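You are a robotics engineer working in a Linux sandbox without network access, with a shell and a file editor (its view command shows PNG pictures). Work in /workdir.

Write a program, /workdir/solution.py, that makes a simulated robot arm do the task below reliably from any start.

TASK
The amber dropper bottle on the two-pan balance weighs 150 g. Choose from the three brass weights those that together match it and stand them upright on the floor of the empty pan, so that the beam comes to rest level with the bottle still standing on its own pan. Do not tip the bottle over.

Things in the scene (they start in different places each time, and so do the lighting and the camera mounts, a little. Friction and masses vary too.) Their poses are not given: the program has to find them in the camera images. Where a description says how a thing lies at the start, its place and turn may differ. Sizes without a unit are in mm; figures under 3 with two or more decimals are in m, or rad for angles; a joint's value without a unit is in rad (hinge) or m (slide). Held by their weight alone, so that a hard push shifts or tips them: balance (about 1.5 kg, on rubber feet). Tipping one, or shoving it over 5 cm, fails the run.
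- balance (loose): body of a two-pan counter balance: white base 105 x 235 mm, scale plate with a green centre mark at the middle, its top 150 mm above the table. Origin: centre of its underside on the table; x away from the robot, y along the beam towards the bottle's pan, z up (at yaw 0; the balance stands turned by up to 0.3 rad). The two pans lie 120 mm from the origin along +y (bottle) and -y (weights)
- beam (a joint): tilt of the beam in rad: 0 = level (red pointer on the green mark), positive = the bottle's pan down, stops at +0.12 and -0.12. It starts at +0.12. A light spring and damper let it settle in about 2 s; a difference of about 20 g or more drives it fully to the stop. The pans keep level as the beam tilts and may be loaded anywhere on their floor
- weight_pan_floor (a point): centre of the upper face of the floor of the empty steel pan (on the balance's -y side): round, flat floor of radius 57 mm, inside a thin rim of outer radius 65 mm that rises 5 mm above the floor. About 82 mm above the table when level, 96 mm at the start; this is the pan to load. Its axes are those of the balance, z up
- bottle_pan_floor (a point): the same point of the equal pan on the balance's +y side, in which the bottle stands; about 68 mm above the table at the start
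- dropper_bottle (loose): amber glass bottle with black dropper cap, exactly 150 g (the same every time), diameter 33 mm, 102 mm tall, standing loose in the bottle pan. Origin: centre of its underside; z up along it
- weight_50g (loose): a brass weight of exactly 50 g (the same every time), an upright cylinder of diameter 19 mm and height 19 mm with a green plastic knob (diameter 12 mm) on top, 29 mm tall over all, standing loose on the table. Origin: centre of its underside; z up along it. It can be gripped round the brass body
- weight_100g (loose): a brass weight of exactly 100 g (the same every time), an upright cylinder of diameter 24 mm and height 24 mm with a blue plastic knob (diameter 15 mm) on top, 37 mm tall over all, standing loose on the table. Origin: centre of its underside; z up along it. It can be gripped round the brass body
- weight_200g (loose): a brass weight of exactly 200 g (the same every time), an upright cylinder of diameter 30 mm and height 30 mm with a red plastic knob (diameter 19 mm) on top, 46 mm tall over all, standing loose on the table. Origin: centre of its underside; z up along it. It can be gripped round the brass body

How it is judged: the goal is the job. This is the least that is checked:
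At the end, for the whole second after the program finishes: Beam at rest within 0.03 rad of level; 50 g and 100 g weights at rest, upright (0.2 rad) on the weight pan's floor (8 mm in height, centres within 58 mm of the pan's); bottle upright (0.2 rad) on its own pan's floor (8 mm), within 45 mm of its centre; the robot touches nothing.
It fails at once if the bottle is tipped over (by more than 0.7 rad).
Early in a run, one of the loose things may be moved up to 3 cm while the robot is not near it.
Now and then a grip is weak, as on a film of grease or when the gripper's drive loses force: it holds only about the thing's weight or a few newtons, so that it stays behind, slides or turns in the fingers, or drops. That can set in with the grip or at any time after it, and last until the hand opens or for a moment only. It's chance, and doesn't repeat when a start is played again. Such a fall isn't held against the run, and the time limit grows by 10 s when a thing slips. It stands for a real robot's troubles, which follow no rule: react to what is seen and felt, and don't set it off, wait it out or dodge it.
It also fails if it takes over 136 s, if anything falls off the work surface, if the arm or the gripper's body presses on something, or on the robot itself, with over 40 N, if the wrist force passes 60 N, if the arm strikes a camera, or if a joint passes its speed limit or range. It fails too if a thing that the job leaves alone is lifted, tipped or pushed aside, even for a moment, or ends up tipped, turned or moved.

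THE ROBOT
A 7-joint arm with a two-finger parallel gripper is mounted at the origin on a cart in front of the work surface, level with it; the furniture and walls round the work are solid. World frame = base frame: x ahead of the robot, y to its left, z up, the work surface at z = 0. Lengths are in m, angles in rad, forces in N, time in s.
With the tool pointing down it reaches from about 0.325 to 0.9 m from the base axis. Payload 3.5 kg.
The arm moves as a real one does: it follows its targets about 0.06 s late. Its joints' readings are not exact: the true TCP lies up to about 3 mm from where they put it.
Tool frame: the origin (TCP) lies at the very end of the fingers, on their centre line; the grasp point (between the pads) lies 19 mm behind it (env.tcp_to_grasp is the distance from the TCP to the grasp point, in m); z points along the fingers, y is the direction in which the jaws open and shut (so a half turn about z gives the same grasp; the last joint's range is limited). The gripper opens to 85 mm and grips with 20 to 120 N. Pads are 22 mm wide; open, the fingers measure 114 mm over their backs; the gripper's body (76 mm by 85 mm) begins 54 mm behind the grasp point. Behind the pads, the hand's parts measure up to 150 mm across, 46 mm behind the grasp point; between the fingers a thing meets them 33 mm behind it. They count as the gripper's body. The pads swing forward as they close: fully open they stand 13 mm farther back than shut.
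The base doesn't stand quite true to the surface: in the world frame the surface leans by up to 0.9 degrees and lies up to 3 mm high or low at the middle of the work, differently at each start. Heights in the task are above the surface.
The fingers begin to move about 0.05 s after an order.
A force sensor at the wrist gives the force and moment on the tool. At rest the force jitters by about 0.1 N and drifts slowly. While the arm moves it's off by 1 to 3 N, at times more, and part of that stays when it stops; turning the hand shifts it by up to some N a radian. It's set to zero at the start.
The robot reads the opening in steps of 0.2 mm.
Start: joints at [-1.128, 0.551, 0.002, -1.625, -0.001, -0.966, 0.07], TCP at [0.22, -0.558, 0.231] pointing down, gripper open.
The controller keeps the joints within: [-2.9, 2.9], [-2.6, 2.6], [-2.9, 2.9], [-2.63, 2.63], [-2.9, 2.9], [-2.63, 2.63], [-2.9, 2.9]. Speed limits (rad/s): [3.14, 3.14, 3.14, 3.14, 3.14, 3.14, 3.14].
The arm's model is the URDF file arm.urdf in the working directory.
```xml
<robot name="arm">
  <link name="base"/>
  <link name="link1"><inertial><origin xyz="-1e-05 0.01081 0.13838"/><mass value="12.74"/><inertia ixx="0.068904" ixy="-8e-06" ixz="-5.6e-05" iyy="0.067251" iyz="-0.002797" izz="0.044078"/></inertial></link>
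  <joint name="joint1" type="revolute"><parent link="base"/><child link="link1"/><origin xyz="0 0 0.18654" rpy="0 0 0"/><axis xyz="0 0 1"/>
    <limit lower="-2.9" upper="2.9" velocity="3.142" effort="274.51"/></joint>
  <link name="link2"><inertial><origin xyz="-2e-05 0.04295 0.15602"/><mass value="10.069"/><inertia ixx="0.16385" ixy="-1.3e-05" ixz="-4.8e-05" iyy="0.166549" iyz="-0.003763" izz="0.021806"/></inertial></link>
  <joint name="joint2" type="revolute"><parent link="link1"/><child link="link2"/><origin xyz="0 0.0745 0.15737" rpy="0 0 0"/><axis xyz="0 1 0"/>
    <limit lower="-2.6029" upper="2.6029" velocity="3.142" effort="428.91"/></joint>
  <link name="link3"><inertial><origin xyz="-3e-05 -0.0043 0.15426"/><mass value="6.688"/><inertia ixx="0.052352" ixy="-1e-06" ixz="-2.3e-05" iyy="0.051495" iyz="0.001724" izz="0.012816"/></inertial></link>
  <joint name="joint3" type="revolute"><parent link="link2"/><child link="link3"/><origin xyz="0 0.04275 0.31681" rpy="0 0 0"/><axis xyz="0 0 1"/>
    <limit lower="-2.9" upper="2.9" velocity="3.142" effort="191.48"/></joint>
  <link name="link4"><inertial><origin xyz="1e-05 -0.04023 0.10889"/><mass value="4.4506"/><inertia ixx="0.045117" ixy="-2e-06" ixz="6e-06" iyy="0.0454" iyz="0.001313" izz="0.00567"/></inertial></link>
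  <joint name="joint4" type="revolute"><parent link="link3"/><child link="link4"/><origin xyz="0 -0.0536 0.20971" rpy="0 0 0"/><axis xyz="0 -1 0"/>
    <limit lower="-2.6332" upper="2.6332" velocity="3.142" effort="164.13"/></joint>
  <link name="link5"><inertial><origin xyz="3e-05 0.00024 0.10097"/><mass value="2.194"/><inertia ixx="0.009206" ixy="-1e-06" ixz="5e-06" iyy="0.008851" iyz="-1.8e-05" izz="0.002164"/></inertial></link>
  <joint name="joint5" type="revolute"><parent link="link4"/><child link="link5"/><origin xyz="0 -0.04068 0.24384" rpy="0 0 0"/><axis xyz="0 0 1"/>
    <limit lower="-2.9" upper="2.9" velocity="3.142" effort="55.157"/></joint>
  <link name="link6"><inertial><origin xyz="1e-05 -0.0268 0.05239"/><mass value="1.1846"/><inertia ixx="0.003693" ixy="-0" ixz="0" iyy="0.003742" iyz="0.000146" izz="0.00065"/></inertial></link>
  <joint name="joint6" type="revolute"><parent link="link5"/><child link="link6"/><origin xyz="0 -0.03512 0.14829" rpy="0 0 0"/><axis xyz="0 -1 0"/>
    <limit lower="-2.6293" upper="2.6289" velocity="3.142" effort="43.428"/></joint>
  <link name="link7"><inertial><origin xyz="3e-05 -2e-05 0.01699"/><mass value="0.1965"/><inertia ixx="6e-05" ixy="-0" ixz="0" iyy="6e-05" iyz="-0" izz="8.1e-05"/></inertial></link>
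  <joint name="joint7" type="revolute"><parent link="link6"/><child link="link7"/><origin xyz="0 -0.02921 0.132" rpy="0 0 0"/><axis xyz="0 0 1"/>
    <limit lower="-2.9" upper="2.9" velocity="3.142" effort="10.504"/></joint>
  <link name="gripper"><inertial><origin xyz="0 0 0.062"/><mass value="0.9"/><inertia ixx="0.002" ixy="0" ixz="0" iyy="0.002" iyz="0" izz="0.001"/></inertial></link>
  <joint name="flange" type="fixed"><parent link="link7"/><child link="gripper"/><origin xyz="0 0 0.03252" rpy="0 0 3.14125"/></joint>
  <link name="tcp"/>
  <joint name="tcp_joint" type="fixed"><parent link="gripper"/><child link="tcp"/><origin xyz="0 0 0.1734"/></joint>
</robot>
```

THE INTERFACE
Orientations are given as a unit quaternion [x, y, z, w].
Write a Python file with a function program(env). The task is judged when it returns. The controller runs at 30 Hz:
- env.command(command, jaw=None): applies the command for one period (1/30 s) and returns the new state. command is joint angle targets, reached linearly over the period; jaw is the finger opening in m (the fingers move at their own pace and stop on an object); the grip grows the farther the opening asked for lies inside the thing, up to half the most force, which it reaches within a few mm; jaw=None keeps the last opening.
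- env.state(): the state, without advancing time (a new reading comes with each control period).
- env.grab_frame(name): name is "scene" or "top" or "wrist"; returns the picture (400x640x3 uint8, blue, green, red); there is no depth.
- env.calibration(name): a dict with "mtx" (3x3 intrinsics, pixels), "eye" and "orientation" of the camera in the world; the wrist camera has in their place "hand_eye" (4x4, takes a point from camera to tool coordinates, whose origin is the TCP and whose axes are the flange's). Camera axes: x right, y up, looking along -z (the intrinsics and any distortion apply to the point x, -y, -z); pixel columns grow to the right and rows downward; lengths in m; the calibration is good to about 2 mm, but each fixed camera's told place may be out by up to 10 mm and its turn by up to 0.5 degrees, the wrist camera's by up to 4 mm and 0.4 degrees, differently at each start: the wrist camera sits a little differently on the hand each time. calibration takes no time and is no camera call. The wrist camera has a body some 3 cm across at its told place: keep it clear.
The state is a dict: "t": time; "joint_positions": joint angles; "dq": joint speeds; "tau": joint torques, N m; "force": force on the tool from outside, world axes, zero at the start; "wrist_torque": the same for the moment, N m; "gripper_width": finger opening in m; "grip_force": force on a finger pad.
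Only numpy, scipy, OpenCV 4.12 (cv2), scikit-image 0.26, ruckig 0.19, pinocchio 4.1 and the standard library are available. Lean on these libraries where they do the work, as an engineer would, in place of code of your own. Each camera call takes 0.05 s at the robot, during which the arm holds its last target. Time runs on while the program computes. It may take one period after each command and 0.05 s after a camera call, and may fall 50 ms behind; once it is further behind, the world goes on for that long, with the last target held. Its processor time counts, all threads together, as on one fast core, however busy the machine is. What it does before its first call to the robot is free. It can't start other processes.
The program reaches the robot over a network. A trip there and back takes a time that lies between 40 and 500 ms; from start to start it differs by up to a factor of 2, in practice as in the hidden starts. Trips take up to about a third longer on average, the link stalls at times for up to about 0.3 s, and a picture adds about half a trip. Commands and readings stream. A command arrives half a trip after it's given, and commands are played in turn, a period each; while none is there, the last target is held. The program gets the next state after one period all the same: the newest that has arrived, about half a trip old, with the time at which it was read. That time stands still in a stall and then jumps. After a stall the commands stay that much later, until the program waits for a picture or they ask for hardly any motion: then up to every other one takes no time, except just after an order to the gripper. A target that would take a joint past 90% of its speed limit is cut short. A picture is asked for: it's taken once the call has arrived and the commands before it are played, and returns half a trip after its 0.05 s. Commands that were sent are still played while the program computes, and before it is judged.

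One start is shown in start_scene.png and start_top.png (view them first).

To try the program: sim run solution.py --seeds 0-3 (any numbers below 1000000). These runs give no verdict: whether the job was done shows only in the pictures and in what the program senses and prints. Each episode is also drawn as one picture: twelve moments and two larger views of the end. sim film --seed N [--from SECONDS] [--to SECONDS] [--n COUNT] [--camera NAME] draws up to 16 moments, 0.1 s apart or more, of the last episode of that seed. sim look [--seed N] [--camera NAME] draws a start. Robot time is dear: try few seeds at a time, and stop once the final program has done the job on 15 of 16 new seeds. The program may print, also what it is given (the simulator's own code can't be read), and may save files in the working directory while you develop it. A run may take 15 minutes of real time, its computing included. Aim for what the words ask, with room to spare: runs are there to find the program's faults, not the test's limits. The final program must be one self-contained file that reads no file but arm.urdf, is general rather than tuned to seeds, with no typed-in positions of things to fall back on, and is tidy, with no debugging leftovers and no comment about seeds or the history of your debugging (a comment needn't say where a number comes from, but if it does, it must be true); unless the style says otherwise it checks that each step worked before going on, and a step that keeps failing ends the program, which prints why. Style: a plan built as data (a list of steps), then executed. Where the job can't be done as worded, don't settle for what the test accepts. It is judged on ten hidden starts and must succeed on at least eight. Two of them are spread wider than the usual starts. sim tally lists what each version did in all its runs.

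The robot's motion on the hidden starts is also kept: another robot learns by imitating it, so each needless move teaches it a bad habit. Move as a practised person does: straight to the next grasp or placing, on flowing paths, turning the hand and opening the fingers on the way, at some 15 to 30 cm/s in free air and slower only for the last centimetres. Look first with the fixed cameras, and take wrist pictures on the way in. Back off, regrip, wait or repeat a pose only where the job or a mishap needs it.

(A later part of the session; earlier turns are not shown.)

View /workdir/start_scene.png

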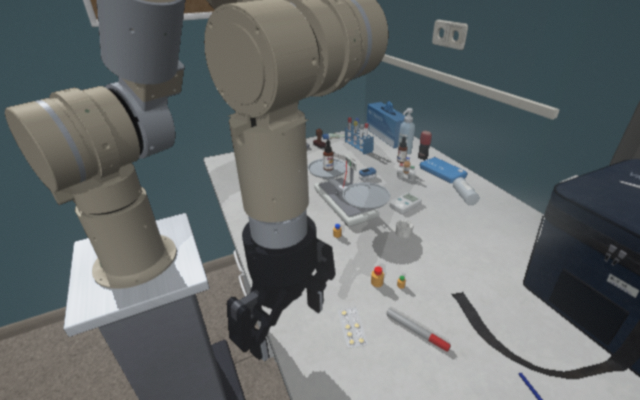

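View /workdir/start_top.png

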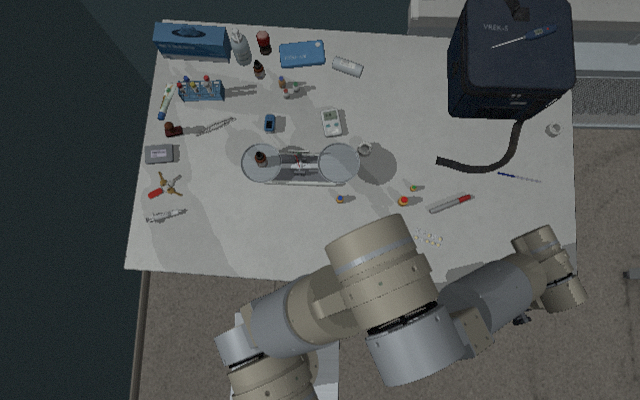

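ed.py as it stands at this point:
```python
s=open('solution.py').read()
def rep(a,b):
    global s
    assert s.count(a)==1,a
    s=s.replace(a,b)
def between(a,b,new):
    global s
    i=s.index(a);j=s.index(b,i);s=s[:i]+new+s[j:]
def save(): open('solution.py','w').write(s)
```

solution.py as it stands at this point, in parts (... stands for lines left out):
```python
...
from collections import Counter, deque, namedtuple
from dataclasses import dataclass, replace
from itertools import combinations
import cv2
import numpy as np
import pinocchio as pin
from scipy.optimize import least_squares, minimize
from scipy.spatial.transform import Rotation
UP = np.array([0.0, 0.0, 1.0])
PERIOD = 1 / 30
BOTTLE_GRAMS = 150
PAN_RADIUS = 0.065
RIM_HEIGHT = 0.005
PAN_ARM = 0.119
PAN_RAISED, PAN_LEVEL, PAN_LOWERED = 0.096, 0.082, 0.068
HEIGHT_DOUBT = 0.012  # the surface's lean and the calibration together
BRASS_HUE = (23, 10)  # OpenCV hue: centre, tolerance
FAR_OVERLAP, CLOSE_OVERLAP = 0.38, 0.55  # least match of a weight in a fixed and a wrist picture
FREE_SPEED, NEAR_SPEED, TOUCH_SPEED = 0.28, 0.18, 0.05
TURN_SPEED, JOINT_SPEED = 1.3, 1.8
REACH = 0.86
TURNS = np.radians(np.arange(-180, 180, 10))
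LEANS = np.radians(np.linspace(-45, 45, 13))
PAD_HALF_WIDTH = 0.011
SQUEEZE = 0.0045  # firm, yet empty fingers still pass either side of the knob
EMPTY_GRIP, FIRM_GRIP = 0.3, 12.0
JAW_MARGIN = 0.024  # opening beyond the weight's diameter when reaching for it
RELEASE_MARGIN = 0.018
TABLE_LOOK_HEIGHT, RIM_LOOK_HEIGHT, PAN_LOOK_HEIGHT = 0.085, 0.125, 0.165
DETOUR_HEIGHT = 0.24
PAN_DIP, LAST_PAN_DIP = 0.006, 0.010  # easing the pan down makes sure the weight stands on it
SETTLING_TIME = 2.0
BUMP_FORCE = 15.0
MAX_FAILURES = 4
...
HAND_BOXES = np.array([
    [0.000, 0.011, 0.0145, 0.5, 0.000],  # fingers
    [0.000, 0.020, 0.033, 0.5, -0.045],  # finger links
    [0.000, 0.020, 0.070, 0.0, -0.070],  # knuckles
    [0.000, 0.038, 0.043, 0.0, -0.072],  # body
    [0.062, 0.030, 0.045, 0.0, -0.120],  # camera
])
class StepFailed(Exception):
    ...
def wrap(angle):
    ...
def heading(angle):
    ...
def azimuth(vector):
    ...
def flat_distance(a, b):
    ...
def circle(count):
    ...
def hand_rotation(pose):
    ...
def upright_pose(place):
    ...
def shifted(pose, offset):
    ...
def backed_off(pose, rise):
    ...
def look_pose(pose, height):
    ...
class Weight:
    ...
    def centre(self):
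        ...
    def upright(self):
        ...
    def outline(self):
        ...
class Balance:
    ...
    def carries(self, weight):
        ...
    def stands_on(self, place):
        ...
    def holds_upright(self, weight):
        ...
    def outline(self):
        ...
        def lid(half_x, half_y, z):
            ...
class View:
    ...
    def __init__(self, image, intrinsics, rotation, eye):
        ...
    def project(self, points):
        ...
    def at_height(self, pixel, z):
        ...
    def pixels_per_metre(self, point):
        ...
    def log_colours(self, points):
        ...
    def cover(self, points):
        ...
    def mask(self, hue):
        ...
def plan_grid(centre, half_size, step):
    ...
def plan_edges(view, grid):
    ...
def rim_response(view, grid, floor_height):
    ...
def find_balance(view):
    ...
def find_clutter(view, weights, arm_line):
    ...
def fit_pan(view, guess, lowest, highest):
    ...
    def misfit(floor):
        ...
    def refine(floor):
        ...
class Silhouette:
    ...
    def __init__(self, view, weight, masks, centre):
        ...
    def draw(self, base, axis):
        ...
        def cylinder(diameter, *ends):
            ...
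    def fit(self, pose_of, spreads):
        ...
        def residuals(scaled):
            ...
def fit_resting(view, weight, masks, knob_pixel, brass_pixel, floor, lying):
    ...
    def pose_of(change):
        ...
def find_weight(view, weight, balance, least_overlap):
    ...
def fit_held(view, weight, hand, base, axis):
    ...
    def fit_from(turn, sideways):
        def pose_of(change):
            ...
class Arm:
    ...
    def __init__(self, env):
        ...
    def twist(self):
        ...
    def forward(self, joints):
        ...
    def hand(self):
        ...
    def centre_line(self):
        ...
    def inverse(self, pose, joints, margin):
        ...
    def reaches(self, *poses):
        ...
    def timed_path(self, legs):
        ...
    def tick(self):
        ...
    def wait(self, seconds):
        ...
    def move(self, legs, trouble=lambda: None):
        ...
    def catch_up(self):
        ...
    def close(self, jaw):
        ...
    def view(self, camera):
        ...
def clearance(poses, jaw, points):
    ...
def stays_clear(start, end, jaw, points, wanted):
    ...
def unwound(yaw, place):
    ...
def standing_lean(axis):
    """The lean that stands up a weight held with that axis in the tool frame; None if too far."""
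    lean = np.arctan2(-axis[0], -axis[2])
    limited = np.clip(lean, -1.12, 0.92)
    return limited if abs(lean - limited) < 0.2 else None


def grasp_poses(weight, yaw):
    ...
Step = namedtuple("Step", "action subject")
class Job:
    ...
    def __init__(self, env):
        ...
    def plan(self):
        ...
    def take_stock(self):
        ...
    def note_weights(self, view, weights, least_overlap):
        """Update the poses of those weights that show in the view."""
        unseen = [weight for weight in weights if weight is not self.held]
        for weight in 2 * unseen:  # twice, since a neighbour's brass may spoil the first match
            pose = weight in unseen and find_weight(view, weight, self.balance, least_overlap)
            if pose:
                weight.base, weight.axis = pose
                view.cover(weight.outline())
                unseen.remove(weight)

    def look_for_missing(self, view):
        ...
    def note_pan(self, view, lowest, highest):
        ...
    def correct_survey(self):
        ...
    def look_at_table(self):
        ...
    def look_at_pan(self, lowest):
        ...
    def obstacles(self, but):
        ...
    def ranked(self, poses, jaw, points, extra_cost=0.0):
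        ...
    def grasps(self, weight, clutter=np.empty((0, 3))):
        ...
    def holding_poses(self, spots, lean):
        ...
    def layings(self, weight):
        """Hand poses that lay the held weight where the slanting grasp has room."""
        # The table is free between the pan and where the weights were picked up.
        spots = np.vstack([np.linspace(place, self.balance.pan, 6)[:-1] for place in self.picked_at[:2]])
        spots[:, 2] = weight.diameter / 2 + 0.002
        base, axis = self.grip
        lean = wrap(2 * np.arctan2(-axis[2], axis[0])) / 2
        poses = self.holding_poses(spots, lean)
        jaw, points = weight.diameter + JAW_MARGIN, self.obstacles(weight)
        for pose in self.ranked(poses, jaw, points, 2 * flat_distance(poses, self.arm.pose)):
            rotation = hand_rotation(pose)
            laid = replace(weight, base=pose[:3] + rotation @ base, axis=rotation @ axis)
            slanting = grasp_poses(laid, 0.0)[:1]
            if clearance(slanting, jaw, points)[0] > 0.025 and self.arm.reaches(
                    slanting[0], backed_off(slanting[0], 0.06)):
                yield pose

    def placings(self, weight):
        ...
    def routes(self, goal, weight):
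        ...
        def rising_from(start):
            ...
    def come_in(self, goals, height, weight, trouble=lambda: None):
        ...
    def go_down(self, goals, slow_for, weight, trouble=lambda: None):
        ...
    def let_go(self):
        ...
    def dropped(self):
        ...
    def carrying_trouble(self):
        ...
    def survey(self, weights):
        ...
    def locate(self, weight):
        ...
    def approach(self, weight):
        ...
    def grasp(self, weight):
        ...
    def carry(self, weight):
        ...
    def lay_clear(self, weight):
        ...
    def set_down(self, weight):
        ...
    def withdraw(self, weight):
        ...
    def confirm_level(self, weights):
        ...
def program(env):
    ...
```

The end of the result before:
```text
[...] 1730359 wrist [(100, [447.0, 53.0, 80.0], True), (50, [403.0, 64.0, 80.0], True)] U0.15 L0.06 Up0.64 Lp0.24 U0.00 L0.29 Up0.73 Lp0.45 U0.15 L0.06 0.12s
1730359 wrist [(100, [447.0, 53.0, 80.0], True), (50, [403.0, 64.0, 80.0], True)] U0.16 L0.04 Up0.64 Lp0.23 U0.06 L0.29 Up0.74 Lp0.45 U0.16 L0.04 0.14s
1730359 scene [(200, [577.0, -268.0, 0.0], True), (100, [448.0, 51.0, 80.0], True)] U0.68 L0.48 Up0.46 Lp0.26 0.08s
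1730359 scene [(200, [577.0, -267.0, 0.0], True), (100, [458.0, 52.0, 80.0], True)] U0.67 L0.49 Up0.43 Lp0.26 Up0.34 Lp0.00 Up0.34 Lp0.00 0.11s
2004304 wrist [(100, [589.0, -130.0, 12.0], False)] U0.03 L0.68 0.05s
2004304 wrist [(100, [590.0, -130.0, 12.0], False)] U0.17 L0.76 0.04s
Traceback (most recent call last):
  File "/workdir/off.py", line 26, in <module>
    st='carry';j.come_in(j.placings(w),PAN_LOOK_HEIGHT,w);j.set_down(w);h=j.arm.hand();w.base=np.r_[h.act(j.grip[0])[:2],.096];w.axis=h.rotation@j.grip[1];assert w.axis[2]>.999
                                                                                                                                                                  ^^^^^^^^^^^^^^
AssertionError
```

```bash
cd /workdir; python3 - <<'E'
from ed import *
rep("abs(lean - limited) < 0.2","abs(lean - limited) < 0.15")
rep("""        for weight in 2 * unseen:  # twice, since a neighbour's brass may spoil the first match
""","""        # Missing ones get a second try, since a neighbour's brass may spoil the first.
        for weight in unseen + [weight for weight in unseen if weight.base is None]:
""")
rep("""        lean = wrap(2 * np.arctan2(-axis[2], axis[0])) / 2
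        poses = self.holding_poses(spots, lean)
""","""        flat = wrap(2 * np.arctan2(-axis[2], axis[0])) / 2
        lean = np.clip(flat, -0.75, 0.75)
        spots[:, 2] = weight.diameter / 2 + weight.height * abs(np.sin(flat - lean)) + 0.002
        poses = self.holding_poses(spots, lean)
        poses[:, 2] = np.maximum(poses[:, 2], 0.005 + PAD_HALF_WIDTH * abs(np.sin(lean)))
""")
rep("        spots[:, 2] = weight.diameter / 2 + 0.002\n","")
save()
E
OMP_NUM_THREADS=1 python3 off.py | grep -E 'LAID|FAIL|^[0-9]+ [0-9.]+$' | sed 's/ q1.*FAIL//'; cat solution.py devtail.py drop.py > devdrop.py; sim run devdrop.py --seeds 8,9,13
```

```text
115 24.4s v1.8 q1 -1.7 1.1 q2min 0.48 d294 yaw0.00 lean0.00 room47 -> 0.00 d327 yaw0.56 lean0.00 room129 LAID -> -0.84
123 24.1s v1.8 q1 -1.7 1.1 q2min 0.42 d182 yaw0.00 lean0.00 room44 -> 0.00 d187 yaw-0.53 lean0.00 room27 LAID -> 1.08
129 11.1s v1.7 lay the hand has no way in d=0.133 [ 0.44 -0.12  0.01] ax-1.1 [ 0.56 -0.16  0.1 ]
134 23.2s v1.6 q1 -1.1 0.0 q2min 0.54 d155 yaw0.00 lean0.00 room15 -> 0.00 d323 yaw0.22 lean0.00 room116 LAID -> -0.81
140 24.3s v1.9 q1 -1.9 -0.2 q2min 0.36 d148 yaw0.00 lean0.00 room12 -> 0.00 d339 yaw-0.23 lean0.00 room248 LAID -> 1.31
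145 26.3s v1.8 q1 -1.4 1.3 q2min 0.46 d288 yaw0.00 lean0.00 room128 -> 0.00 d285 yaw-0.15 lean0.00 room30 LAID -> -0.57
146 26.4s v1.8 q1 -1.6 1.0 q2min 0.43 d246 yaw0.00 lean0.00 room82 -> 0.00 d127 yaw-0.94 lean0.35 room20 LAID -> 1.23
1 0.11264094000000213
seed 8: ran (50.03 s, 0.87 s of it while the program computed)
  peaks (forces smoothed over 0.04 s; joint_speed as a share of its limit): {'wrist_N': 6.71, 'joint_speed': 0.58}
  printed:
    1.6 survey [ 0.219 -0.555  0.229 -1.195  0.   ] w0.0855 f0 pan [ 0.544 -0.058  0.096] 200:[ 0.5448 -0.3304  0.    ] 100:[ 0.6063 -0.2391 -0.    ]
    4.9 approach [ 0.592 -0.234  0.085 -0.377  0.   ] w0.0481 f0 pan [ 0.5417 -0.0488  0.096 ] 200:[ 0.5426 -0.3212  0.    ] 100:[ 0.6046 -0.2285  0.    ]
    6.9 grasp [ 0.605 -0.229  0.01  -0.362  0.   ] w0.0213 f59 pan [ 0.5417 -0.0488  0.096 ] [ 0.   -0.    0.01] [-0. -0. -1.]
    8.8 carry [ 0.55  -0.052  0.165 -0.096  0.   ] w0.0195 f0 pan [ 0.5417 -0.0488  0.096 ] [ 0.   -0.    0.01] [-0. -0. -1.]
    carry: the 100 g weight slipped out of the fingers
    14.7 approach [ 0.557 -0.296  0.085 -0.489  0.   ] w0.0481 f0 pan [ 0.5432 -0.0484  0.094 ] 200:[ 0.5422 -0.3217  0.    ] 100:[ 0.5777 -0.2836  0.012 ]LYING 50:[ 0.4303 -0.2648  0.    ]
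    17.8 grasp [ 0.57  -0.295  0.008  0.984  0.349] w0.0215 f59 pan [ 0.5432 -0.0484  0.094 ] [ 0.0111  0.     -0.0085] [-0.9397  0.      0.342 ]
    27.1 approach [ 0.571 -0.269  0.085 -0.441  0.   ] w0.0481 f0 pan [ 0.5432 -0.0484  0.094 ] 200:[ 0.5414 -0.3223  0.    ] 100:[ 0.5774 -0.2808  0.012 ]LYING 50:[ 0.4333 -0.262  -0.    ]
    30.4 grasp [ 0.583 -0.272  0.012  0.992  0.785] w0.0207 f59 pan [ 0.5432 -0.0484  0.094 ] [-0.0078 -0.      0.0075] [ 0.7071 -0.     -0.7071]
    33.9 carry [ 0.552 -0.113  0.165  1.335 -0.66 ] w0.0207 f59 pan [ 0.5466 -0.0452  0.094 ] [-0.013  -0.0006  0.014 ] [ 0.7071 -0.     -0.7071]
    35.6 set_down [ 0.571 -0.051  0.107  1.449 -0.785] w0.0207 f59 pan [ 0.5466 -0.0452  0.094 ] [-0.013  -0.0006  0.014 ] [ 0.7071 -0.     -0.7071]
    37.4 withdraw [ 0.563 -0.11   0.165  1.449 -0.66 ] w0.0420 f0 pan [ 0.5421 -0.0509  0.0893] 200:[ 0.5414 -0.3223  0.    ] 100:[ 0.5694 -0.0487  0.0893] 50:[ 0.4333 -0.262  -0.    ]
    39.7 approach [ 0.426 -0.275  0.085  1.098  0.   ] w0.0429 f0 pan [ 0.5421 -0.0509  0.0893] 200:[ 0.5423 -0.3297  0.    ] 100:[ 0.5694 -0.0487  0.0893] 50:[ 0.4324 -0.2669 -0.    ]
    41.8 grasp [ 0.432 -0.267  0.009  1.119  0.   ] w0.0158 f59 pan [ 0.5421 -0.0509  0.0893] [0.     0.     0.0085] [ 0. -0. -1.]
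    44.1 carry [ 0.514 -0.077  0.165  1.025 -0.   ] w0.0158 f58 pan [ 0.5435 -0.0511  0.0924] [-0.     -0.      0.0146] [ 0. -0. -1.]
    45.6 set_down [ 0.524 -0.065  0.097  1.051 -0.   ] w0.0158 f58 pan [ 0.5435 -0.0511  0.0924] [-0.     -0.      0.0146] [ 0. -0. -1.]
    47.3 withdraw [ 0.516 -0.078  0.165  1.051 -0.   ] w0.0370 f0 pan [ 0.5431 -0.0513  0.0772] 200:[ 0.5423 -0.3297  0.    ] 100:[ 0.5703 -0.0517  0.0772] 50:[ 0.5247 -0.0617  0.0772]
    The weights stand on the pan and the beam is level.
    data/r_1918058.pkl
seed 9: ran (46.15 s, 0.87 s of it while the program computed)
  peaks (forces smoothed over 0.04 s; joint_speed as a share of its limit): {'wrist_N': 7.57, 'joint_speed': 0.57}
  printed:
    1.2 survey [ 0.219 -0.554  0.224 -1.196  0.   ] w0.0855 f0 pan [0.532 0.006 0.096] 200:[ 0.6113 -0.3737  0.    ] 100:[ 0.6388 -0.2866 -0.    ]
    4.1 approach [ 0.625 -0.28   0.085 -0.422  0.   ] w0.0481 f0 pan [0.5196 0.0029 0.096 ] 200:[ 0.5991 -0.3781  0.    ] 100:[ 0.6265 -0.2897  0.    ]
    6.0 grasp [ 0.626 -0.29   0.01  -0.434  0.   ] w0.0213 f60 pan [0.5196 0.0029 0.096 ] [ 0.   -0.    0.01] [-0. -0. -1.]
    8.0 carry [ 0.528 -0.002  0.165 -0.006  0.   ] w0.0195 f0 pan [0.5196 0.0029 0.096 ] [ 0.   -0.    0.01] [-0. -0. -1.]
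    carry: the 100 g weight slipped out of the fingers
    11.5 approach [ 0.577 -0.115  0.125 -0.196  0.   ] w0.0481 f0 pan [0.52   0.0038 0.094 ] 200:[ 0.5991 -0.3781  0.    ] 100:[ 0.5892 -0.1304  0.012 ]LYING
    14.4 grasp [ 0.592 -0.117  0.004 -1.764  0.   ] w0.0217 f61 pan [0.52   0.0038 0.094 ] [ 0.014 -0.    -0.008] [-1. -0.  0.]
    lay_clear: the grip went weak at lift-off
    21.7 approach [ 0.595 -0.214  0.085 -0.345  0.   ] w0.0481 f0 pan [0.52   0.0038 0.094 ] 200:[ 0.6003 -0.3772  0.    ] 100:[ 0.6068 -0.2304  0.012 ]LYING
    24.9 grasp [ 0.611 -0.22   0.012  1.182  0.785] w0.0209 f59 pan [0.52   0.0038 0.094 ] [-0.0078 -0.      0.0075] [ 0.7071 -0.     -0.7071]
    28.0 carry [ 0.54  -0.063  0.165  1.525 -0.66 ] w0.0209 f59 pan [0.5232 0.0103 0.0947] [-0.0098  0.0031  0.0159] [ 0.7071 -0.     -0.7071]
    29.8 set_down [ 0.544  0.     0.107  1.65  -0.785] w0.0209 f59 pan [0.5232 0.0103 0.0947] [-0.0098  0.0031  0.0159] [ 0.7071 -0.     -0.7071]
    31.4 withdraw [ 0.549 -0.06   0.165  1.65  -0.66 ] w0.0420 f0 pan [0.521  0.0052 0.0907] 200:[ 0.6003 -0.3772  0.    ] 100:[0.545  0.0032 0.0907]
    35.2 approach [ 0.333 -0.35   0.085  0.977  0.   ] w0.0429 f0 pan [0.521  0.0052 0.0907] 200:[ 0.6003 -0.3772  0.    ] 100:[0.5457 0.004  0.0907] 50:[ 0.3444 -0.3512 -0.    ]
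    37.2 grasp [ 0.344 -0.351  0.009  0.993  0.   ] w0.0160 f59 pan [0.521  0.0052 0.0907] [0.     0.     0.0085] [ 0. -0. -1.]
    40.4 carry [ 0.525  0.025  0.165  1.864 -0.   ] w0.0160 f59 pan [0.5229 0.0047 0.091 ] [-0.0026  0.0025  0.0086] [ 0. -0. -1.]
    42.1 set_down [ 0.52  0.04  0.09  1.89 -0.  ] w0.0160 f59 pan [0.5229 0.0047 0.091 ] [-0.0026  0.0025  0.0086] [ 0. -0. -1.]
    43.6 withdraw [ 0.524  0.026  0.165  1.89  -0.   ] w0.0370 f0 pan [0.5219 0.0041 0.0766] 200:[ 0.6003 -0.3772  0.    ] 100:[ 0.5467 -0.0004  0.0766] 50:[0.5216 0.0434 0.0766]
    The weights stand on the pan and the beam is level.
    data/r_2004304.pkl
seed 13: ran (33.1 s, 0.92 s of it while the program computed)
  peaks (forces smoothed over 0.04 s; joint_speed as a share of its limit): {'wrist_N': 8.75, 'joint_speed': 0.17}
  printed:
    0.5 survey [ 0.219 -0.554  0.224 -1.196  0.   ] w0.0855 f0 pan [ 0.63  -0.012  0.096] 200:[ 0.6372 -0.2522  0.    ] 100:[ 0.4674 -0.2246 -0.    ] 50:[ 0.5857 -0.3282  0.    ]
    3.5 approach [ 0.454 -0.218  0.085 -0.449  0.   ] w0.0481 f0 pan [ 0.6177 -0.0171  0.096 ] 200:[ 0.6249 -0.2573  0.    ] 100:[ 0.4552 -0.2297  0.    ] 50:[ 0.5734 -0.3333  0.    ]
    5.4 grasp [ 0.455 -0.23   0.01  -0.468  0.   ] w0.0213 f60 pan [ 0.6177 -0.0171  0.096 ] [ 0.   -0.    0.01] [-0. -0. -1.]
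    7.3 carry [ 0.624 -0.028  0.165 -0.046  0.   ] w0.0195 f0 pan [ 0.6177 -0.0171  0.096 ] [ 0.   -0.    0.01] [-0. -0. -1.]
    carry: the 100 g weight slipped out of the fingers
    11.8 approach [ 0.463 -0.209  0.085 -0.425  0.   ] w0.0481 f0 pan [ 0.618  -0.0162  0.0942] 200:[ 0.6253 -0.2585 -0.    ] 100:[ 0.4744 -0.2191  0.    ] 50:[ 0.5734 -0.3333  0.    ]
    13.8 grasp [ 0.474 -0.219  0.01  -0.434  0.   ] w0.0213 f60 pan [ 0.618  -0.0162  0.0942] [ 0.   -0.    0.01] [-0. -0. -1.]
    16.3 carry [ 0.624 -0.027  0.165 -0.045  0.   ] w0.0213 f59 pan [ 0.6187 -0.0162  0.0944] [-0.0004  0.0023  0.0093] [-0. -0. -1.]
    17.8 set_down [ 0.64  -0.026  0.098 -0.045  0.   ] w0.0213 f59 pan [ 0.6187 -0.0162  0.0944] [-0.0004  0.0023  0.0093] [-0. -0. -1.]
    19.4 withdraw [ 0.625 -0.025  0.165 -0.045  0.   ] w0.0420 f0 pan [ 0.6174 -0.0163  0.0933] 200:[ 0.6248 -0.2576 -0.    ] 100:[ 0.6402 -0.027   0.0933] 50:[ 0.5734 -0.3333  0.    ]
    22.3 approach [ 0.561 -0.326  0.085 -0.531  0.   ] w0.0429 f0 pan [ 0.6174 -0.0163  0.0933] 200:[ 0.6243 -0.256   0.    ] 100:[ 0.6402 -0.027   0.0933] 50:[ 0.5731 -0.3318 -0.    ]
    24.4 grasp [ 0.573 -0.332  0.009 -0.529  0.   ] w0.0158 f55 pan [ 0.6174 -0.0163  0.0933] [ 0.     -0.      0.0085] [-0. -0. -1.]
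    27.2 carry [ 0.579 -0.022  0.165 -0.044  0.   ] w0.0156 f54 pan [ 0.618  -0.0177  0.0943] [-0.0028  0.0034  0.0133] [-0. -0. -1.]
    28.7 set_down [ 0.598 -0.021  0.098 -0.046  0.   ] w0.0156 f54 pan [ 0.618  -0.0177  0.0943] [-0.0028  0.0034  0.0133] [-0. -0. -1.]
    30.3 withdraw [ 0.583 -0.021  0.165 -0.046  0.   ] w0.0370 f0 pan [ 0.6174 -0.0175  0.0796] 200:[ 0.6254 -0.2584 -0.    ] 100:[ 0.6413 -0.0278  0.0796] 50:[ 0.5964 -0.0239  0.0796]
    The weights stand on the pan and the beam is level.
    data/r_2218163.pkl
seed 8 drawn, picture: /workdir/pics/film_25_8.png
seed 9 drawn, picture: /workdir/pics/film_25_9.png
seed 13 drawn, picture: /workdir/pics/film_25_13.png
3 run
```

View /workdir/pics/film_25_9.png

```bash
cd /workdir; awk 'length>104{print FILENAME": "FNR": "length}' solution.py; sed -n '1,50p' solution.py; sed -n '/^# -* robot/,$p' solution.py
```

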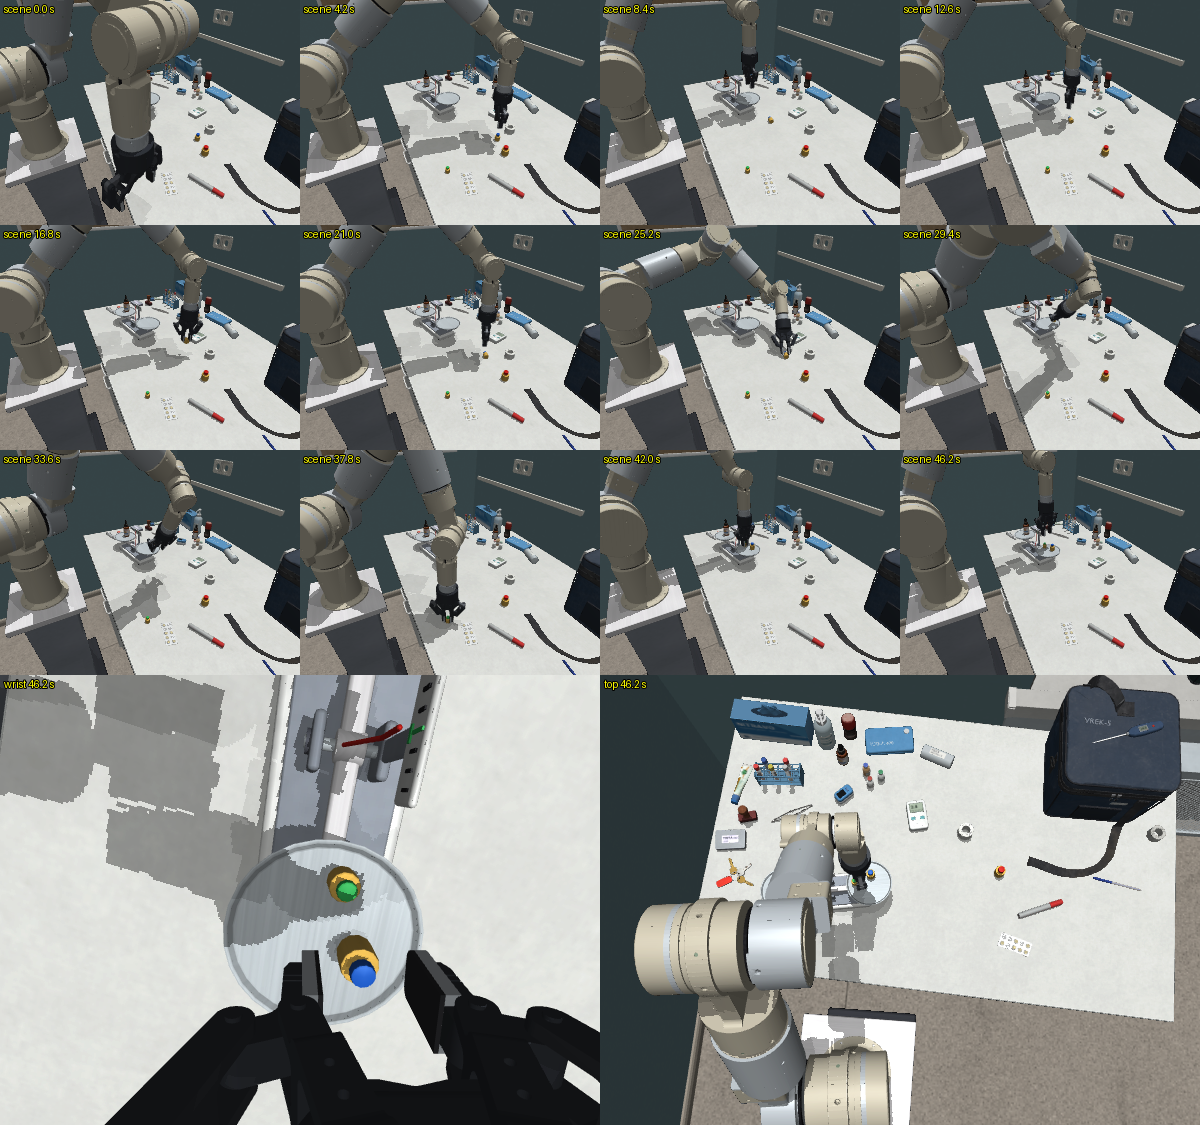

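```text
solution.py: 769: 105
"""Balance the dropper bottle by standing matching brass weights on the empty pan.

The fixed cameras give the layout; a wrist picture on the way in refines each grasp and
each placing. The job is a list of steps, rebuilt from what is known after a mishap.

A hand pose is the array [x, y, z, yaw, lean]: the TCP, the heading of the tool's x axis
(the camera's side) and the lean about the jaw axis (positive lowers the camera).
"""
from collections import Counter, deque, namedtuple
from dataclasses import dataclass, replace
from itertools import combinations

import cv2
import numpy as np
import pinocchio as pin
from scipy.optimize import least_squares, minimize
from scipy.spatial.transform import Rotation

UP = np.array([0.0, 0.0, 1.0])
PERIOD = 1 / 30

BOTTLE_GRAMS = 150
PAN_RADIUS = 0.065
RIM_HEIGHT = 0.005
PAN_ARM = 0.119
PAN_RAISED, PAN_LEVEL, PAN_LOWERED = 0.096, 0.082, 0.068
HEIGHT_DOUBT = 0.012  # the surface's lean and the calibration together

BRASS_HUE = (23, 10)  # OpenCV hue: centre, tolerance
FAR_OVERLAP, CLOSE_OVERLAP = 0.38, 0.55  # least match of a weight in a fixed and a wrist picture

FREE_SPEED, NEAR_SPEED, TOUCH_SPEED = 0.28, 0.18, 0.05
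TURN_SPEED, JOINT_SPEED = 1.3, 1.8
REACH = 0.86
TURNS = np.radians(np.arange(-180, 180, 10))
LEANS = np.radians(np.linspace(-45, 45, 13))
PAD_HALF_WIDTH = 0.011
SQUEEZE = 0.0045  # firm, yet empty fingers still pass either side of the knob
EMPTY_GRIP, FIRM_GRIP = 0.3, 12.0
JAW_MARGIN = 0.024  # opening beyond the weight's diameter when reaching for it
RELEASE_MARGIN = 0.018
TABLE_LOOK_HEIGHT, RIM_LOOK_HEIGHT, PAN_LOOK_HEIGHT = 0.085, 0.125, 0.165
DETOUR_HEIGHT = 0.24
PAN_DIP, LAST_PAN_DIP = 0.006, 0.010  # easing the pan down makes sure the weight stands on it
SETTLING_TIME = 2.0
BUMP_FORCE = 15.0
MAX_FAILURES = 4

# The hand as boxes in the tool frame, each reaching back to the wrist:
# centre x, half size x, half size y, share of the jaw opening added to that, front z.
# ---------------------------------------------------------------- robot

class Arm:
    """Smooth Cartesian moves, the gripper and the cameras."""

    def __init__(self, env):
        self.model = pin.buildModelFromUrdf("arm.urdf")
        self.data = self.model.createData()
        self.tcp = self.model.getFrameId("tcp")
        self.env = env
        self.state = env.state()
        self.joints = np.array(self.state["joint_positions"])
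        self.jaw = self.state["gripper_width"]
        hand = self.hand()
        self.pose = np.r_[hand.translation, azimuth(hand.rotation[:, 0]), 0.0]

    @property
    def twist(self):
        """The hand's yaw relative to the direction of the arm."""
        return self.pose[3] - azimuth(self.pose)

    def forward(self, joints):
        pin.framesForwardKinematics(self.model, self.data, joints)
        return self.data.oMf[self.tcp].copy()

    def hand(self):
        return self.forward(self.joints)

    def centre_line(self):
        """Points along the arm's links."""
        self.forward(self.joints)
        joints = np.array([placement.translation for placement in self.data.oMi])
        return np.linspace(joints[:-1], joints[1:], 4).reshape(-1, 3)

    def inverse(self, pose, joints, margin):
        """Joint angles near `joints` for a hand pose, or None if out of range.

        The forearm is kept from rolling: the elbow swivels instead, so the wrist never flips.
        """
        rotation = hand_rotation(pose)
        for _ in range(30):
            hand = self.forward(joints)
            error = np.r_[pose[:3] - hand.translation, pin.log3(rotation @ hand.rotation.T)]
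            if np.abs(error).max() < 1e-5:
                joints = wrap(joints)
                inside = np.abs(joints) < self.model.upperPositionLimit - margin
                # An upright upper arm would line up the first and third joints.
                return joints if inside.all() and joints[1] > 0.15 + margin else None
            jacobian = pin.computeFrameJacobian(
                self.model, self.data, joints, self.tcp, pin.LOCAL_WORLD_ALIGNED)
            jacobian[:, 4] = 0
            change = jacobian.T @ np.linalg.solve(jacobian @ jacobian.T + 1e-5 * np.eye(6), error)
            joints = joints + change / max(1.0, 2 * np.abs(change).max())
        return None

    def reaches(self, *poses):
        return all(self.inverse(pose, self.joints, margin=0.1) is not None for pose in poses)

    def timed_path(self, legs):
        """One pose per period along (pose, speed) legs from here; None if they leave the range."""
        path, start, joints = [], self.pose, self.joints
        for goal, speed in legs:
            seconds = max(np.linalg.norm((goal - start)[:3]) / speed,
                          np.linalg.norm((goal - start)[3:]) / TURN_SPEED)
            samples = int(seconds / 0.12) + 1
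            for pose in np.linspace(start, goal, samples + 1)[1:]:
                before, joints = joints, self.inverse(pose, joints, margin=0.06)
                if joints is None or np.abs(joints - before).max() > 1.0:
                    return None
                seconds = max(seconds, samples * np.abs(joints - before).max() / JOINT_SPEED)
            path.extend(np.linspace(start, goal, int(seconds / PERIOD) + 2)[1:])
            start = goal
        return path

    def tick(self):
        self.state = self.env.command(self.joints, self.jaw)

    def wait(self, seconds):
        for _ in range(round(seconds / PERIOD)):
            self.tick()

    def move(self, legs, trouble=lambda: None):
        """Flow through (pose, speed) legs; brake and fail on a bump or when trouble() names one."""
        path = deque(self.timed_path(legs) or [])
        if not path:
            raise StepFailed("the path leaves the arm's range")
        # A moving average rounds the corners and ramps the speed.
        window = np.hanning(17)[1:-1]
        recent = deque([self.pose] * len(window), maxlen=len(window))
        rest_force, problem = self.state["force"], None
        while path or np.ptp(recent, axis=0).any():
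            recent.append(path.popleft() if path else recent[-1])
            pose = np.average(recent, axis=0, weights=window)
            joints = self.inverse(pose, self.joints, margin=0.015)
            if joints is None:
                raise StepFailed("the path leaves the arm's range")
            self.pose = pose
            periods = int(np.abs(joints - self.joints).max() / (1.3 * JOINT_SPEED * PERIOD)) + 1
            for target in np.linspace(self.joints, joints, periods + 1)[1:]:
                self.joints = target
                self.tick()
            if np.linalg.norm(self.state["force"] - rest_force) > BUMP_FORCE and (
                    np.linalg.norm(self.state["force"]) > np.linalg.norm(rest_force)):
                problem = "the hand bumped into something"
            problem = problem or trouble()
            if problem:
                path.clear()
        if problem:
            raise StepFailed(problem)

    def catch_up(self):
        """Wait for the readings from the end of the last move of the arm and the fingers."""
        for _ in range(round(1.5 / PERIOD)):
            if (np.abs(self.state["joint_positions"] - self.joints).max() < 0.004
                    and self.state["gripper_width"] > self.jaw - 0.002):
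                return
            self.tick()

    def close(self, jaw):
        """Close the fingers and wait until they have stopped."""
        opening, self.jaw = self.jaw, jaw
        widths = deque(maxlen=3)
        for _ in range(round(2.5 / PERIOD)):
            read_at = self.state["t"]
            self.tick()
            if self.state["t"] > read_at:
                widths.append(self.state["gripper_width"])
                if len(widths) == 3 and max(widths) < opening - 0.005 and np.ptp(widths) < 0.0005:
                    return

    def view(self, camera):
        image = self.env.grab_frame(camera)
        self.state = self.env.state()
        calibration = self.env.calibration(camera)
        if camera == "wrist":
            mount = self.hand().homogeneous @ calibration["hand_eye"]
            return View(image, calibration["mtx"], mount[:3, :3], mount[:3, 3])
        rotation = Rotation.from_quat(calibration["orientation"]).as_matrix()
        return View(image, calibration["mtx"], rotation, calibration["eye"])


def clearance(poses, jaw, points):
    """For each hand pose, the distance from the hand to the nearest point (negative inside)."""
    local = ((points - poses[:, None, :3]) @ hand_rotation(poses)).astype(np.float32)
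    x, y, z = local[..., 0].copy(), np.abs(local[..., 1]), local[..., 2].copy()
    gaps = [np.maximum(np.maximum(np.abs(x - centre) - half_x, y - half_y - share * float(jaw)),
                       z - front).min(axis=1, initial=1.0)
            for centre, half_x, half_y, share, front in HAND_BOXES.tolist()]
    return np.min(gaps, axis=0)


def stays_clear(start, end, jaw, points, wanted):
    """Whether the hand keeps the wanted room on a straight leg, or else what it starts with."""
    room = clearance(np.linspace(start, end, 20), jaw, points)
    return room.min() > min(wanted, room[0] - 0.002)


def unwound(yaw, place):
    """The same heading, within the last joint's range for a hand at that place."""
    return azimuth(place) + wrap(yaw - azimuth(place))


def standing_lean(axis):
    """The lean that stands up a weight held with that axis in the tool frame; None if too far."""
    lean = np.arctan2(-axis[0], -axis[2])
    limited = np.clip(lean, -1.12, 0.92)
    return limited if abs(lean - limited) < 0.15 else None


def grasp_poses(weight, yaw):
    """Hand poses that grip the brass body."""
    if weight.upright:
        yaws, leans = (grid.ravel() for grid in np.meshgrid(yaw + TURNS, LEANS))
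        # The pads' lower corners reach just below the middle of the body.
        tips = weight.base + UP * (0.003 + 0.29 * weight.diameter)
        tips = tips + PAD_HALF_WIDTH * np.abs(np.sin(leans))[:, None] * UP
        tips -= 0.006 * np.sin(leans)[:, None] * heading(yaws)
    else:
        # Reach in aslant over the knob: a quarter turn about the jaws then stands the weight up.
        # The steeper grasps serve only to move it into the clear.
        sides, slants = (grid.ravel() for grid in np.meshgrid(
            [1, -1], np.radians([45, 37, 26, 0, -20, -40])))
        yaws, leans = azimuth(weight.axis) + np.pi * (sides < 0), sides * slants
        along = 0.003 + PAD_HALF_WIDTH * np.cos(slants)
        above = 0.004 + PAD_HALF_WIDTH * np.abs(np.sin(slants)) - weight.diameter / 2
        tips = weight.base + np.outer(along, weight.axis) + np.outer(above, UP)
    return np.column_stack([tips, unwound(yaws, weight.base), leans])


# ---------------------------------------------------------------- the job

Step = namedtuple("Step", "action subject")


class Job:
    """What is known about the scene, and the steps that act on it."""

    def __init__(self, env):
        self.weights = [Weight(200, 0.030, 0.019, 0.046, knob_hue=(0, 8)),
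                        Weight(100, 0.024, 0.015, 0.037, knob_hue=(110, 11)),
                        Weight(50, 0.019, 0.012, 0.029, knob_hue=(64, 20))]
        self.chosen = next(group for count in (1, 2, 3)
                           for group in combinations(self.weights, count)
                           if sum(weight.grams for weight in group) == BOTTLE_GRAMS)
        self.arm = Arm(env)
        self.balance = None
        self.clutter = None
        self.surveyed = {}  # where the top camera put the weights
        self.raised_height = PAN_RAISED  # of the pan, as the wrist camera sees it
        self.way_down = []  # the poses through which the hand came down to where it is
        self.picked_at = []
        self.released_at = 0.0
        self.held = None  # the weight in the hand
        self.grip = None  # its base and axis in the tool frame

    def plan(self):
        """The steps that remain, as far as the next one whose outcome decides what follows."""
        if self.balance is None:
            return [Step(self.survey, self.weights)]
        pending = [weight for weight in self.chosen if not self.balance.holds_upright(weight)]
        # The weight in hand or just dropped goes first, one that no camera has shown yet last.
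        pending.sort(key=lambda weight: (weight.axis is None, weight is not self.held,
                                         weight.base is not None))
        steps = []
        for weight in pending:
            if weight is not self.held:
                if weight.base is None:
                    return steps + [Step(self.locate, weight)]
                at_hand = weight.upright and np.linalg.norm(self.arm.pose[:3] - weight.base) < 0.09
                if steps or not at_hand:
                    steps.append(Step(self.approach, weight))
                steps.append(Step(self.grasp, weight))
                if not weight.upright:
                    return steps
            elif standing_lean(self.grip[1]) is None:
                return [Step(self.lay_clear, weight)]
            steps += [Step(self.carry, weight), Step(self.set_down, weight),
                      Step(self.withdraw, weight)]
        return steps + [Step(self.confirm_level, self.chosen)]

    def take_stock(self):
        """After a mishap, feel whether the hand still holds its weight."""
        self.arm.catch_up()
        problem = self.dropped()
        if problem:
            print(problem)
        if not self.held:
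            self.arm.wait(0.2)  # for the fingers to open

    # Looking

    def note_weights(self, view, weights, least_overlap):
        """Update the poses of those weights that show in the view."""
        unseen = [weight for weight in weights if weight is not self.held]
        # Missing ones get a second try, since a neighbour's brass may spoil the first.
        for weight in unseen + [weight for weight in unseen if weight.base is None]:
            pose = weight in unseen and find_weight(view, weight, self.balance, least_overlap)
            if pose:
                weight.base, weight.axis = pose
                view.cover(weight.outline())
                unseen.remove(weight)

    def look_for_missing(self, view):
        self.note_weights(view, [weight for weight in self.weights if weight.base is None],
                          FAR_OVERLAP)

    def note_pan(self, view, lowest, highest):
        pan = fit_pan(view, self.balance.pan, lowest, highest)
        if pan is not None:
            self.balance.pan, self.balance.slack = pan, 0.0
        return pan is not None

    def correct_survey(self):
        """Shift what only the top camera has seen by its error on the weights seen since."""
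        errors = [weight.base - base for weight, base in self.surveyed.items()
                  if weight.base is not None and weight.base is not base]
        if errors:
            # One weight may have been moved: trust the error nearest the others and zero.
< truncated lines 330-347 >
... in a wrist picture, and return the picture."""
        view = self.arm.view("wrist")
        if not self.note_pan(view, lowest - HEIGHT_DOUBT, PAN_RAISED + HEIGHT_DOUBT):
            raise StepFailed("the pan's rim does not show")
        self.note_weights(view, self.weights, CLOSE_OVERLAP)
        return view

    # Choosing poses and paths

    def obstacles(self, but):
        return np.vstack([self.balance.outline()] + [
            weight.outline() for weight in self.weights
            if weight is not but and weight.base is not None])

    def ranked(self, poses, jaw, points, extra_cost=0.0):
        """The poses that leave the hand room, those with ample room and little turning first."""
        room = clearance(poses, jaw, points)
        twist = poses[:, 3] - azimuth(poses.T)
        turn = np.abs(twist - self.arm.twist)
        cost = (extra_cost + 70 * np.maximum(0.014 - room, 0) + 400 * np.maximum(0.007 - room, 0)
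                + 0.5 * turn + 0.15 * (turn > 0.1) + 0.2 * np.abs(twist))
        return [poses[index] for index in np.argsort(cost) if room[index] > 0]

    def grasps(self, weight, clutter=np.empty((0, 3))):
        poses = grasp_poses(weight, azimuth(weight.base) + self.arm.twist)
        jaw, leans = weight.diameter + JAW_MARGIN, poses[:, 4]
        if weight.upright:
            clutter = clutter[flat_distance(clutter, weight.base) < 0.07]
            unleaned = np.array([[*weight.base, yaw, 0] for yaw in poses[:, 3]])
            cost = (1.2 * np.abs(leans) + 0.8 * np.abs(leans - self.arm.pose[4])
                    + 40 * np.clip(0.008 - clearance(unleaned, jaw, clutter), 0, 0.015))
        else:
            stands = np.array([standing_lean(axis) is not None
                               for axis in weight.axis @ hand_rotation(poses)])
            cost = np.where(stands, np.abs(leans - np.pi / 4), 4 + np.abs(leans))
        return self.ranked(poses, jaw, self.obstacles(weight), cost)

    def holding_poses(self, spots, lean):
        """For each spot and each turn, the hand pose that brings the held weight's base there."""
        poses = np.array([[*spot, yaw, lean] for spot in spots
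                          for yaw in unwound(azimuth(spot) + self.arm.twist + TURNS, spot)])
        poses[:, :3] -= hand_rotation(poses) @ self.grip[0]
        return poses

    def layings(self, weight):
        """Hand poses that lay the held weight where the slanting grasp has room."""
        # The table is free between the pan and where the weights were picked up.
        spots = np.vstack([np.linspace(place, self.balance.pan, 6)[:-1] for place in self.picked_at[:2]])
        base, axis = self.grip
        flat = wrap(2 * np.arctan2(-axis[2], axis[0])) / 2
        lean = np.clip(flat, -0.75, 0.75)
        spots[:, 2] = weight.diameter / 2 + weight.height * abs(np.sin(flat - lean)) + 0.002
        poses = self.holding_poses(spots, lean)
        poses[:, 2] = np.maximum(poses[:, 2], 0.005 + PAD_HALF_WIDTH * abs(np.sin(lean)))
        jaw, points = weight.diameter + JAW_MARGIN, self.obstacles(weight)
        for pose in self.ranked(poses, jaw, points, 2 * flat_distance(poses, self.arm.pose)):
            rotation = hand_rotation(pose)
            laid = replace(weight, base=pose[:3] + rotation @ base, axis=rotation @ axis)
            slanting = grasp_poses(laid, 0.0)[:1]
            if clearance(slanting, jaw, points)[0] > 0.025 and self.arm.reaches(
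                    slanting[0], backed_off(slanting[0], 0.06)):
                yield pose

    def placings(self, weight):
        """Hand poses that stand the held weight on a free spot of the pan."""
        balance = self.balance
        # The two best spots lie side by side, a little away from the scale plate.
        best = balance.pan + 0.024 * heading(balance.yaw - np.array([0.4, np.pi - 0.4]))
        spots = np.vstack([best, balance.pan + 0.034 * circle(12)])
        costs = np.r_[0.0, 0.2, np.full(12, 0.6)]
        for other in filter(balance.carries, self.weights):
            free = flat_distance(spots, other.centre) > 0.038
            spots, costs = spots[free], costs[free]
        poses = self.holding_poses(spots, standing_lean(self.grip[1]))
        points = self.obstacles(weight)
        rim = np.isclose(points[:, 2], balance.pan[2] + RIM_HEIGHT)  # stays below the fingertips
        jaw = weight.diameter + RELEASE_MARGIN
        return self.ranked(poses, jaw, points[~rim], np.repeat(costs, len(TURNS)))

    def routes(self, goal, weight):
        """Lists of legs to the goal that keep the hand and its load clear, the most direct first."""
        points = self.obstacles(weight) + 0.012 * UP  # a load hangs below the fingertips

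        def rising_from(start):
            for rise in np.arange(max(0.045 - start[2], 0.0), max(0.21 - start[2], 0.01), 0.02):
                for via in (backed_off(start, rise), shifted(start, rise * UP)):
                    if all(stays_clear(end, via, self.arm.jaw, points, 0.02) for end in (goal, start)):
                        yield [(via, NEAR_SPEED), (goal, FREE_SPEED)]

        start = self.arm.pose
        yield from rising_from(start)
        way_back = [(pose, NEAR_SPEED) for pose in self.way_down[::-1] if pose[2] > start[2]]
        if way_back:
            start = way_back[-1][0]
            yield from (way_back + legs for legs in rising_from(start))
        yield way_back + [(np.r_[end[:2], DETOUR_HEIGHT, end[3], 0], FREE_SPEED)
                          for end in (start, goal)] + [(goal, FREE_SPEED)]

    def come_in(self, goals, height, weight, trouble=lambda: None):
        """Travel to the look pose of the first goal that the arm can reach all the way."""
        arm, points = self.arm, self.obstacles(weight)
        for goal in goals:
            look = look_pose(goal, height)
            if clearance(look[None], arm.jaw, points)[0] > 0.008 and arm.reaches(look, goal):
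                for legs in self.routes(look, weight):
                    if arm.timed_path(legs):
                        self.way_down = []
                        return arm.move(legs, trouble)
        raise StepFailed("the hand has no way in")

    def go_down(self, goals, slow_for, weight, trouble=lambda: None):
        """Line up over the first goal in reach, come straight in and slow down at the end."""
        arm, points = self.arm, self.obstacles(weight)
        for goal in goals:
            lowest = np.clip(arm.pose[2] - goal[2], 0.035, 0.055)
            for line_up in (backed_off(goal, rise) for rise in (lowest, 0.08, 0.11)):
                legs = [(line_up, NEAR_SPEED), (backed_off(goal, slow_for), NEAR_SPEED),
                        (goal, TOUCH_SPEED)]
                if stays_clear(arm.pose, line_up, arm.jaw, points, 0.008) and arm.timed_path(legs):
                    self.way_down = [arm.pose, line_up]
                    return arm.move(legs, trouble)
        raise StepFailed("the hand has no way down")

    # Holding

    def let_go(self):
        self.arm.jaw = self.held.diameter + RELEASE_MARGIN
        self.held, self.released_at = None, self.arm.state["t"]

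    def dropped(self):
        """Name the trouble, and open the fingers, if the held weight has left them."""
        weight, state = self.held, self.arm.state
        if weight and state["grip_force"] < EMPTY_GRIP and (
                state["gripper_width"] < weight.diameter - SQUEEZE / 2):
            self.let_go()
            return f"the {weight.grams} g weight slipped out of the fingers"
        return None

    def carrying_trouble(self):
        weak = self.arm.state["grip_force"] < FIRM_GRIP and self.arm.pose[2] < 0.04
        return self.dropped() or ("the grip went weak at lift-off" if weak else None)

    # Steps

    def survey(self, weights):
        """Find the layout with the fixed cameras."""
        top = self.arm.view("top")
        self.balance = find_balance(top)
        if self.balance is None:
            raise StepFailed("the balance does not show in the top camera")
        self.look_for_missing(top)
        self.surveyed = {weight: weight.base for weight in weights if weight.base is not None}
        self.clutter = find_clutter(top, weights, self.arm.centre_line())
        if any(weight.base is None for weight in weights):
            self.look_for_missing(self.arm.view("scene"))

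    def locate(self, weight):
        """Search for a hidden or dropped weight: from here first, then round the pan."""
        for side in (None, -np.pi / 2, -np.pi, 0.0):
            if side is not None:
                place = self.balance.pan + 0.12 * heading(self.balance.yaw + side)
                place *= max(1.0, 0.38 / np.hypot(*place[:2]))
                self.come_in([upright_pose(place)], DETOUR_HEIGHT, weight)
            self.look_at_table()
            for camera in ("scene", "top"):
                if weight.base is None:
                    self.look_for_missing(self.arm.view(camera))
            if weight.base is not None:
                return
        raise StepFailed(f"no camera shows the {weight.grams} g weight")

    def approach(self, weight):
        """Come in over the weight, setting the fingers on the way, and see where it is."""
        on_pan = self.balance.carries(weight)
        beside = flat_distance(self.balance.outline(), weight.base).min() < 0.09
        height = PAN_LOOK_HEIGHT if on_pan else RIM_LOOK_HEIGHT if beside else TABLE_LOOK_HEIGHT
        # Which way a fallen weight points shows best from straight above.
        goals = self.grasps(weight, self.clutter) if weight.upright else []
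        self.arm.jaw = weight.diameter + JAW_MARGIN
        self.come_in(goals + [upright_pose(weight.centre)], height, weight)
        weight.base = None
        if on_pan:
            self.look_at_pan(lowest=PAN_LOWERED)
        else:
            self.look_at_table()
        if weight.base is None or self.balance.holds_upright(weight):
            raise StepFailed(f"the {weight.grams} g weight is not where it was seen")

    def grasp(self, weight):
        """Grip the brass body, once more if the grip feels weak."""
        arm, goals = self.arm, self.grasps(weight)
        base, weight.base = weight.base, None  # if the grasp fails, it has to be looked at again
        arm.jaw = weight.diameter + JAW_MARGIN
        self.go_down(goals, 0.012, weight)
        for _ in range(2):
            arm.close(weight.diameter - SQUEEZE)
            width, force = arm.state["gripper_width"], arm.state["grip_force"]
            if force > FIRM_GRIP and width < weight.diameter + 0.001:
                hand = arm.hand()
                self.held, self.grip = weight, (hand.actInv(base), hand.rotation.T @ weight.axis)
                self.picked_at.append(base)
                return
            arm.jaw = weight.diameter + JAW_MARGIN
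            arm.catch_up()
            if not EMPTY_GRIP < force <= FIRM_GRIP:
                break
        raise StepFailed(f"no firm grip on the body: {force:.0f} N at {width * 1000:.0f} mm")

    def carry(self, weight):
        """Bring the weight over the pan; see where the pan is and how the weight sits."""
        self.come_in(self.placings(weight), PAN_LOOK_HEIGHT, weight, self.carrying_trouble)
        view = self.look_at_pan(lowest=PAN_RAISED)
        self.raised_height = self.balance.pan[2]
        hand = self.arm.hand()
        base, axis = hand.act(self.grip[0]), hand.rotation @ self.grip[1]
        pose = fit_held(view, weight, hand, base, axis)
        problem = self.dropped()
        if problem or pose is None:
            raise StepFailed(problem or f"the {weight.grams} g weight does not show in the hand")
        if pose[1] @ axis < np.cos(0.2):  # a smaller tilt rights itself
            axis = pose[1]
        self.grip = hand.actInv(pose[0]), hand.rotation.T @ axis
        if standing_lean(self.grip[1]) is None:
            raise StepFailed(f"the {weight.grams} g weight has turned over in the fingers")

    def lay_clear(self, weight):
        """Lay down a weight that cannot be stood up from this grip, ready for a better one."""
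        self.come_in(self.layings(weight), TABLE_LOOK_HEIGHT, weight, self.carrying_trouble)
        self.go_down(self.layings(weight), 0.012, weight, self.dropped)
        self.let_go()
        self.arm.wait(0.2)
        self.arm.move([(pose, NEAR_SPEED) for pose in self.way_down[::-1]])

    def set_down(self, weight):
        """Stand the weight on the pan; with the last one, ease the pan down to level."""
        last = all(other is weight or self.balance.carries(other) for other in self.chosen)
        dip = LAST_PAN_DIP if last else PAN_DIP
        goals = [shifted(pose, -dip * UP) for pose in self.placings(weight)]
        self.go_down(goals, dip + 0.01, weight, self.dropped)
        self.let_go()
        self.arm.wait(0.2)

    def withdraw(self, weight):
        """Lift the hand clear and see that the weight stands on the pan."""
        start = self.arm.pose
        legs = [(backed_off(start, 0.045), NEAR_SPEED), (look_pose(start, PAN_LOOK_HEIGHT), NEAR_SPEED)]
        self.arm.move(legs if self.arm.timed_path(legs) else legs[:1])
        self.look_at_pan(lowest=PAN_LOWERED)
        if not self.balance.holds_upright(weight):
            raise StepFailed(f"the {weight.grams} g weight does not stand on the pan")

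    def confirm_level(self, weights):
        """Let the beam settle; see that the loaded pan rests at the level beam's height."""
        pan = self.balance.pan
        if flat_distance(self.arm.pose, pan) > 0.13 or self.arm.pose[2] < PAN_LOOK_HEIGHT - 0.01:
            self.come_in([upright_pose(pan)], PAN_LOOK_HEIGHT, None)
        self.arm.wait(self.released_at + SETTLING_TIME - self.arm.state["t"])
        self.look_at_pan(lowest=PAN_LOWERED)
        sunk = self.raised_height - self.balance.pan[2]
        if abs(sunk - (PAN_RAISED - PAN_LEVEL)) > 0.007:
            for weight in weights:
                weight.base = None
            raise StepFailed(f"the beam is not level: the pan has sunk by {sunk * 1000:.0f} mm")
        if not all(self.balance.holds_upright(weight) for weight in weights):
            raise StepFailed("not all the weights stand on the pan")


def program(env):
    cv2.setNumThreads(1)
    job = Job(env)
    failures = Counter()
    steps = deque()
    while True:
        steps = steps or deque(job.plan())
        action, subject = steps.popleft()
        try:
            action(subject)
        except StepFailed as failure:
            print(f"{action.__name__}: {failure}")
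            failures[action] += 1
            if failures[action] >= MAX_FAILURES:
                print(f"Giving up: {action.__name__} keeps failing.")
                return
            job.take_stock()
            steps.clear()
        else:
            if action == job.confirm_level:
                print("The weights stand on the pan and the beam is level.")
                return
```

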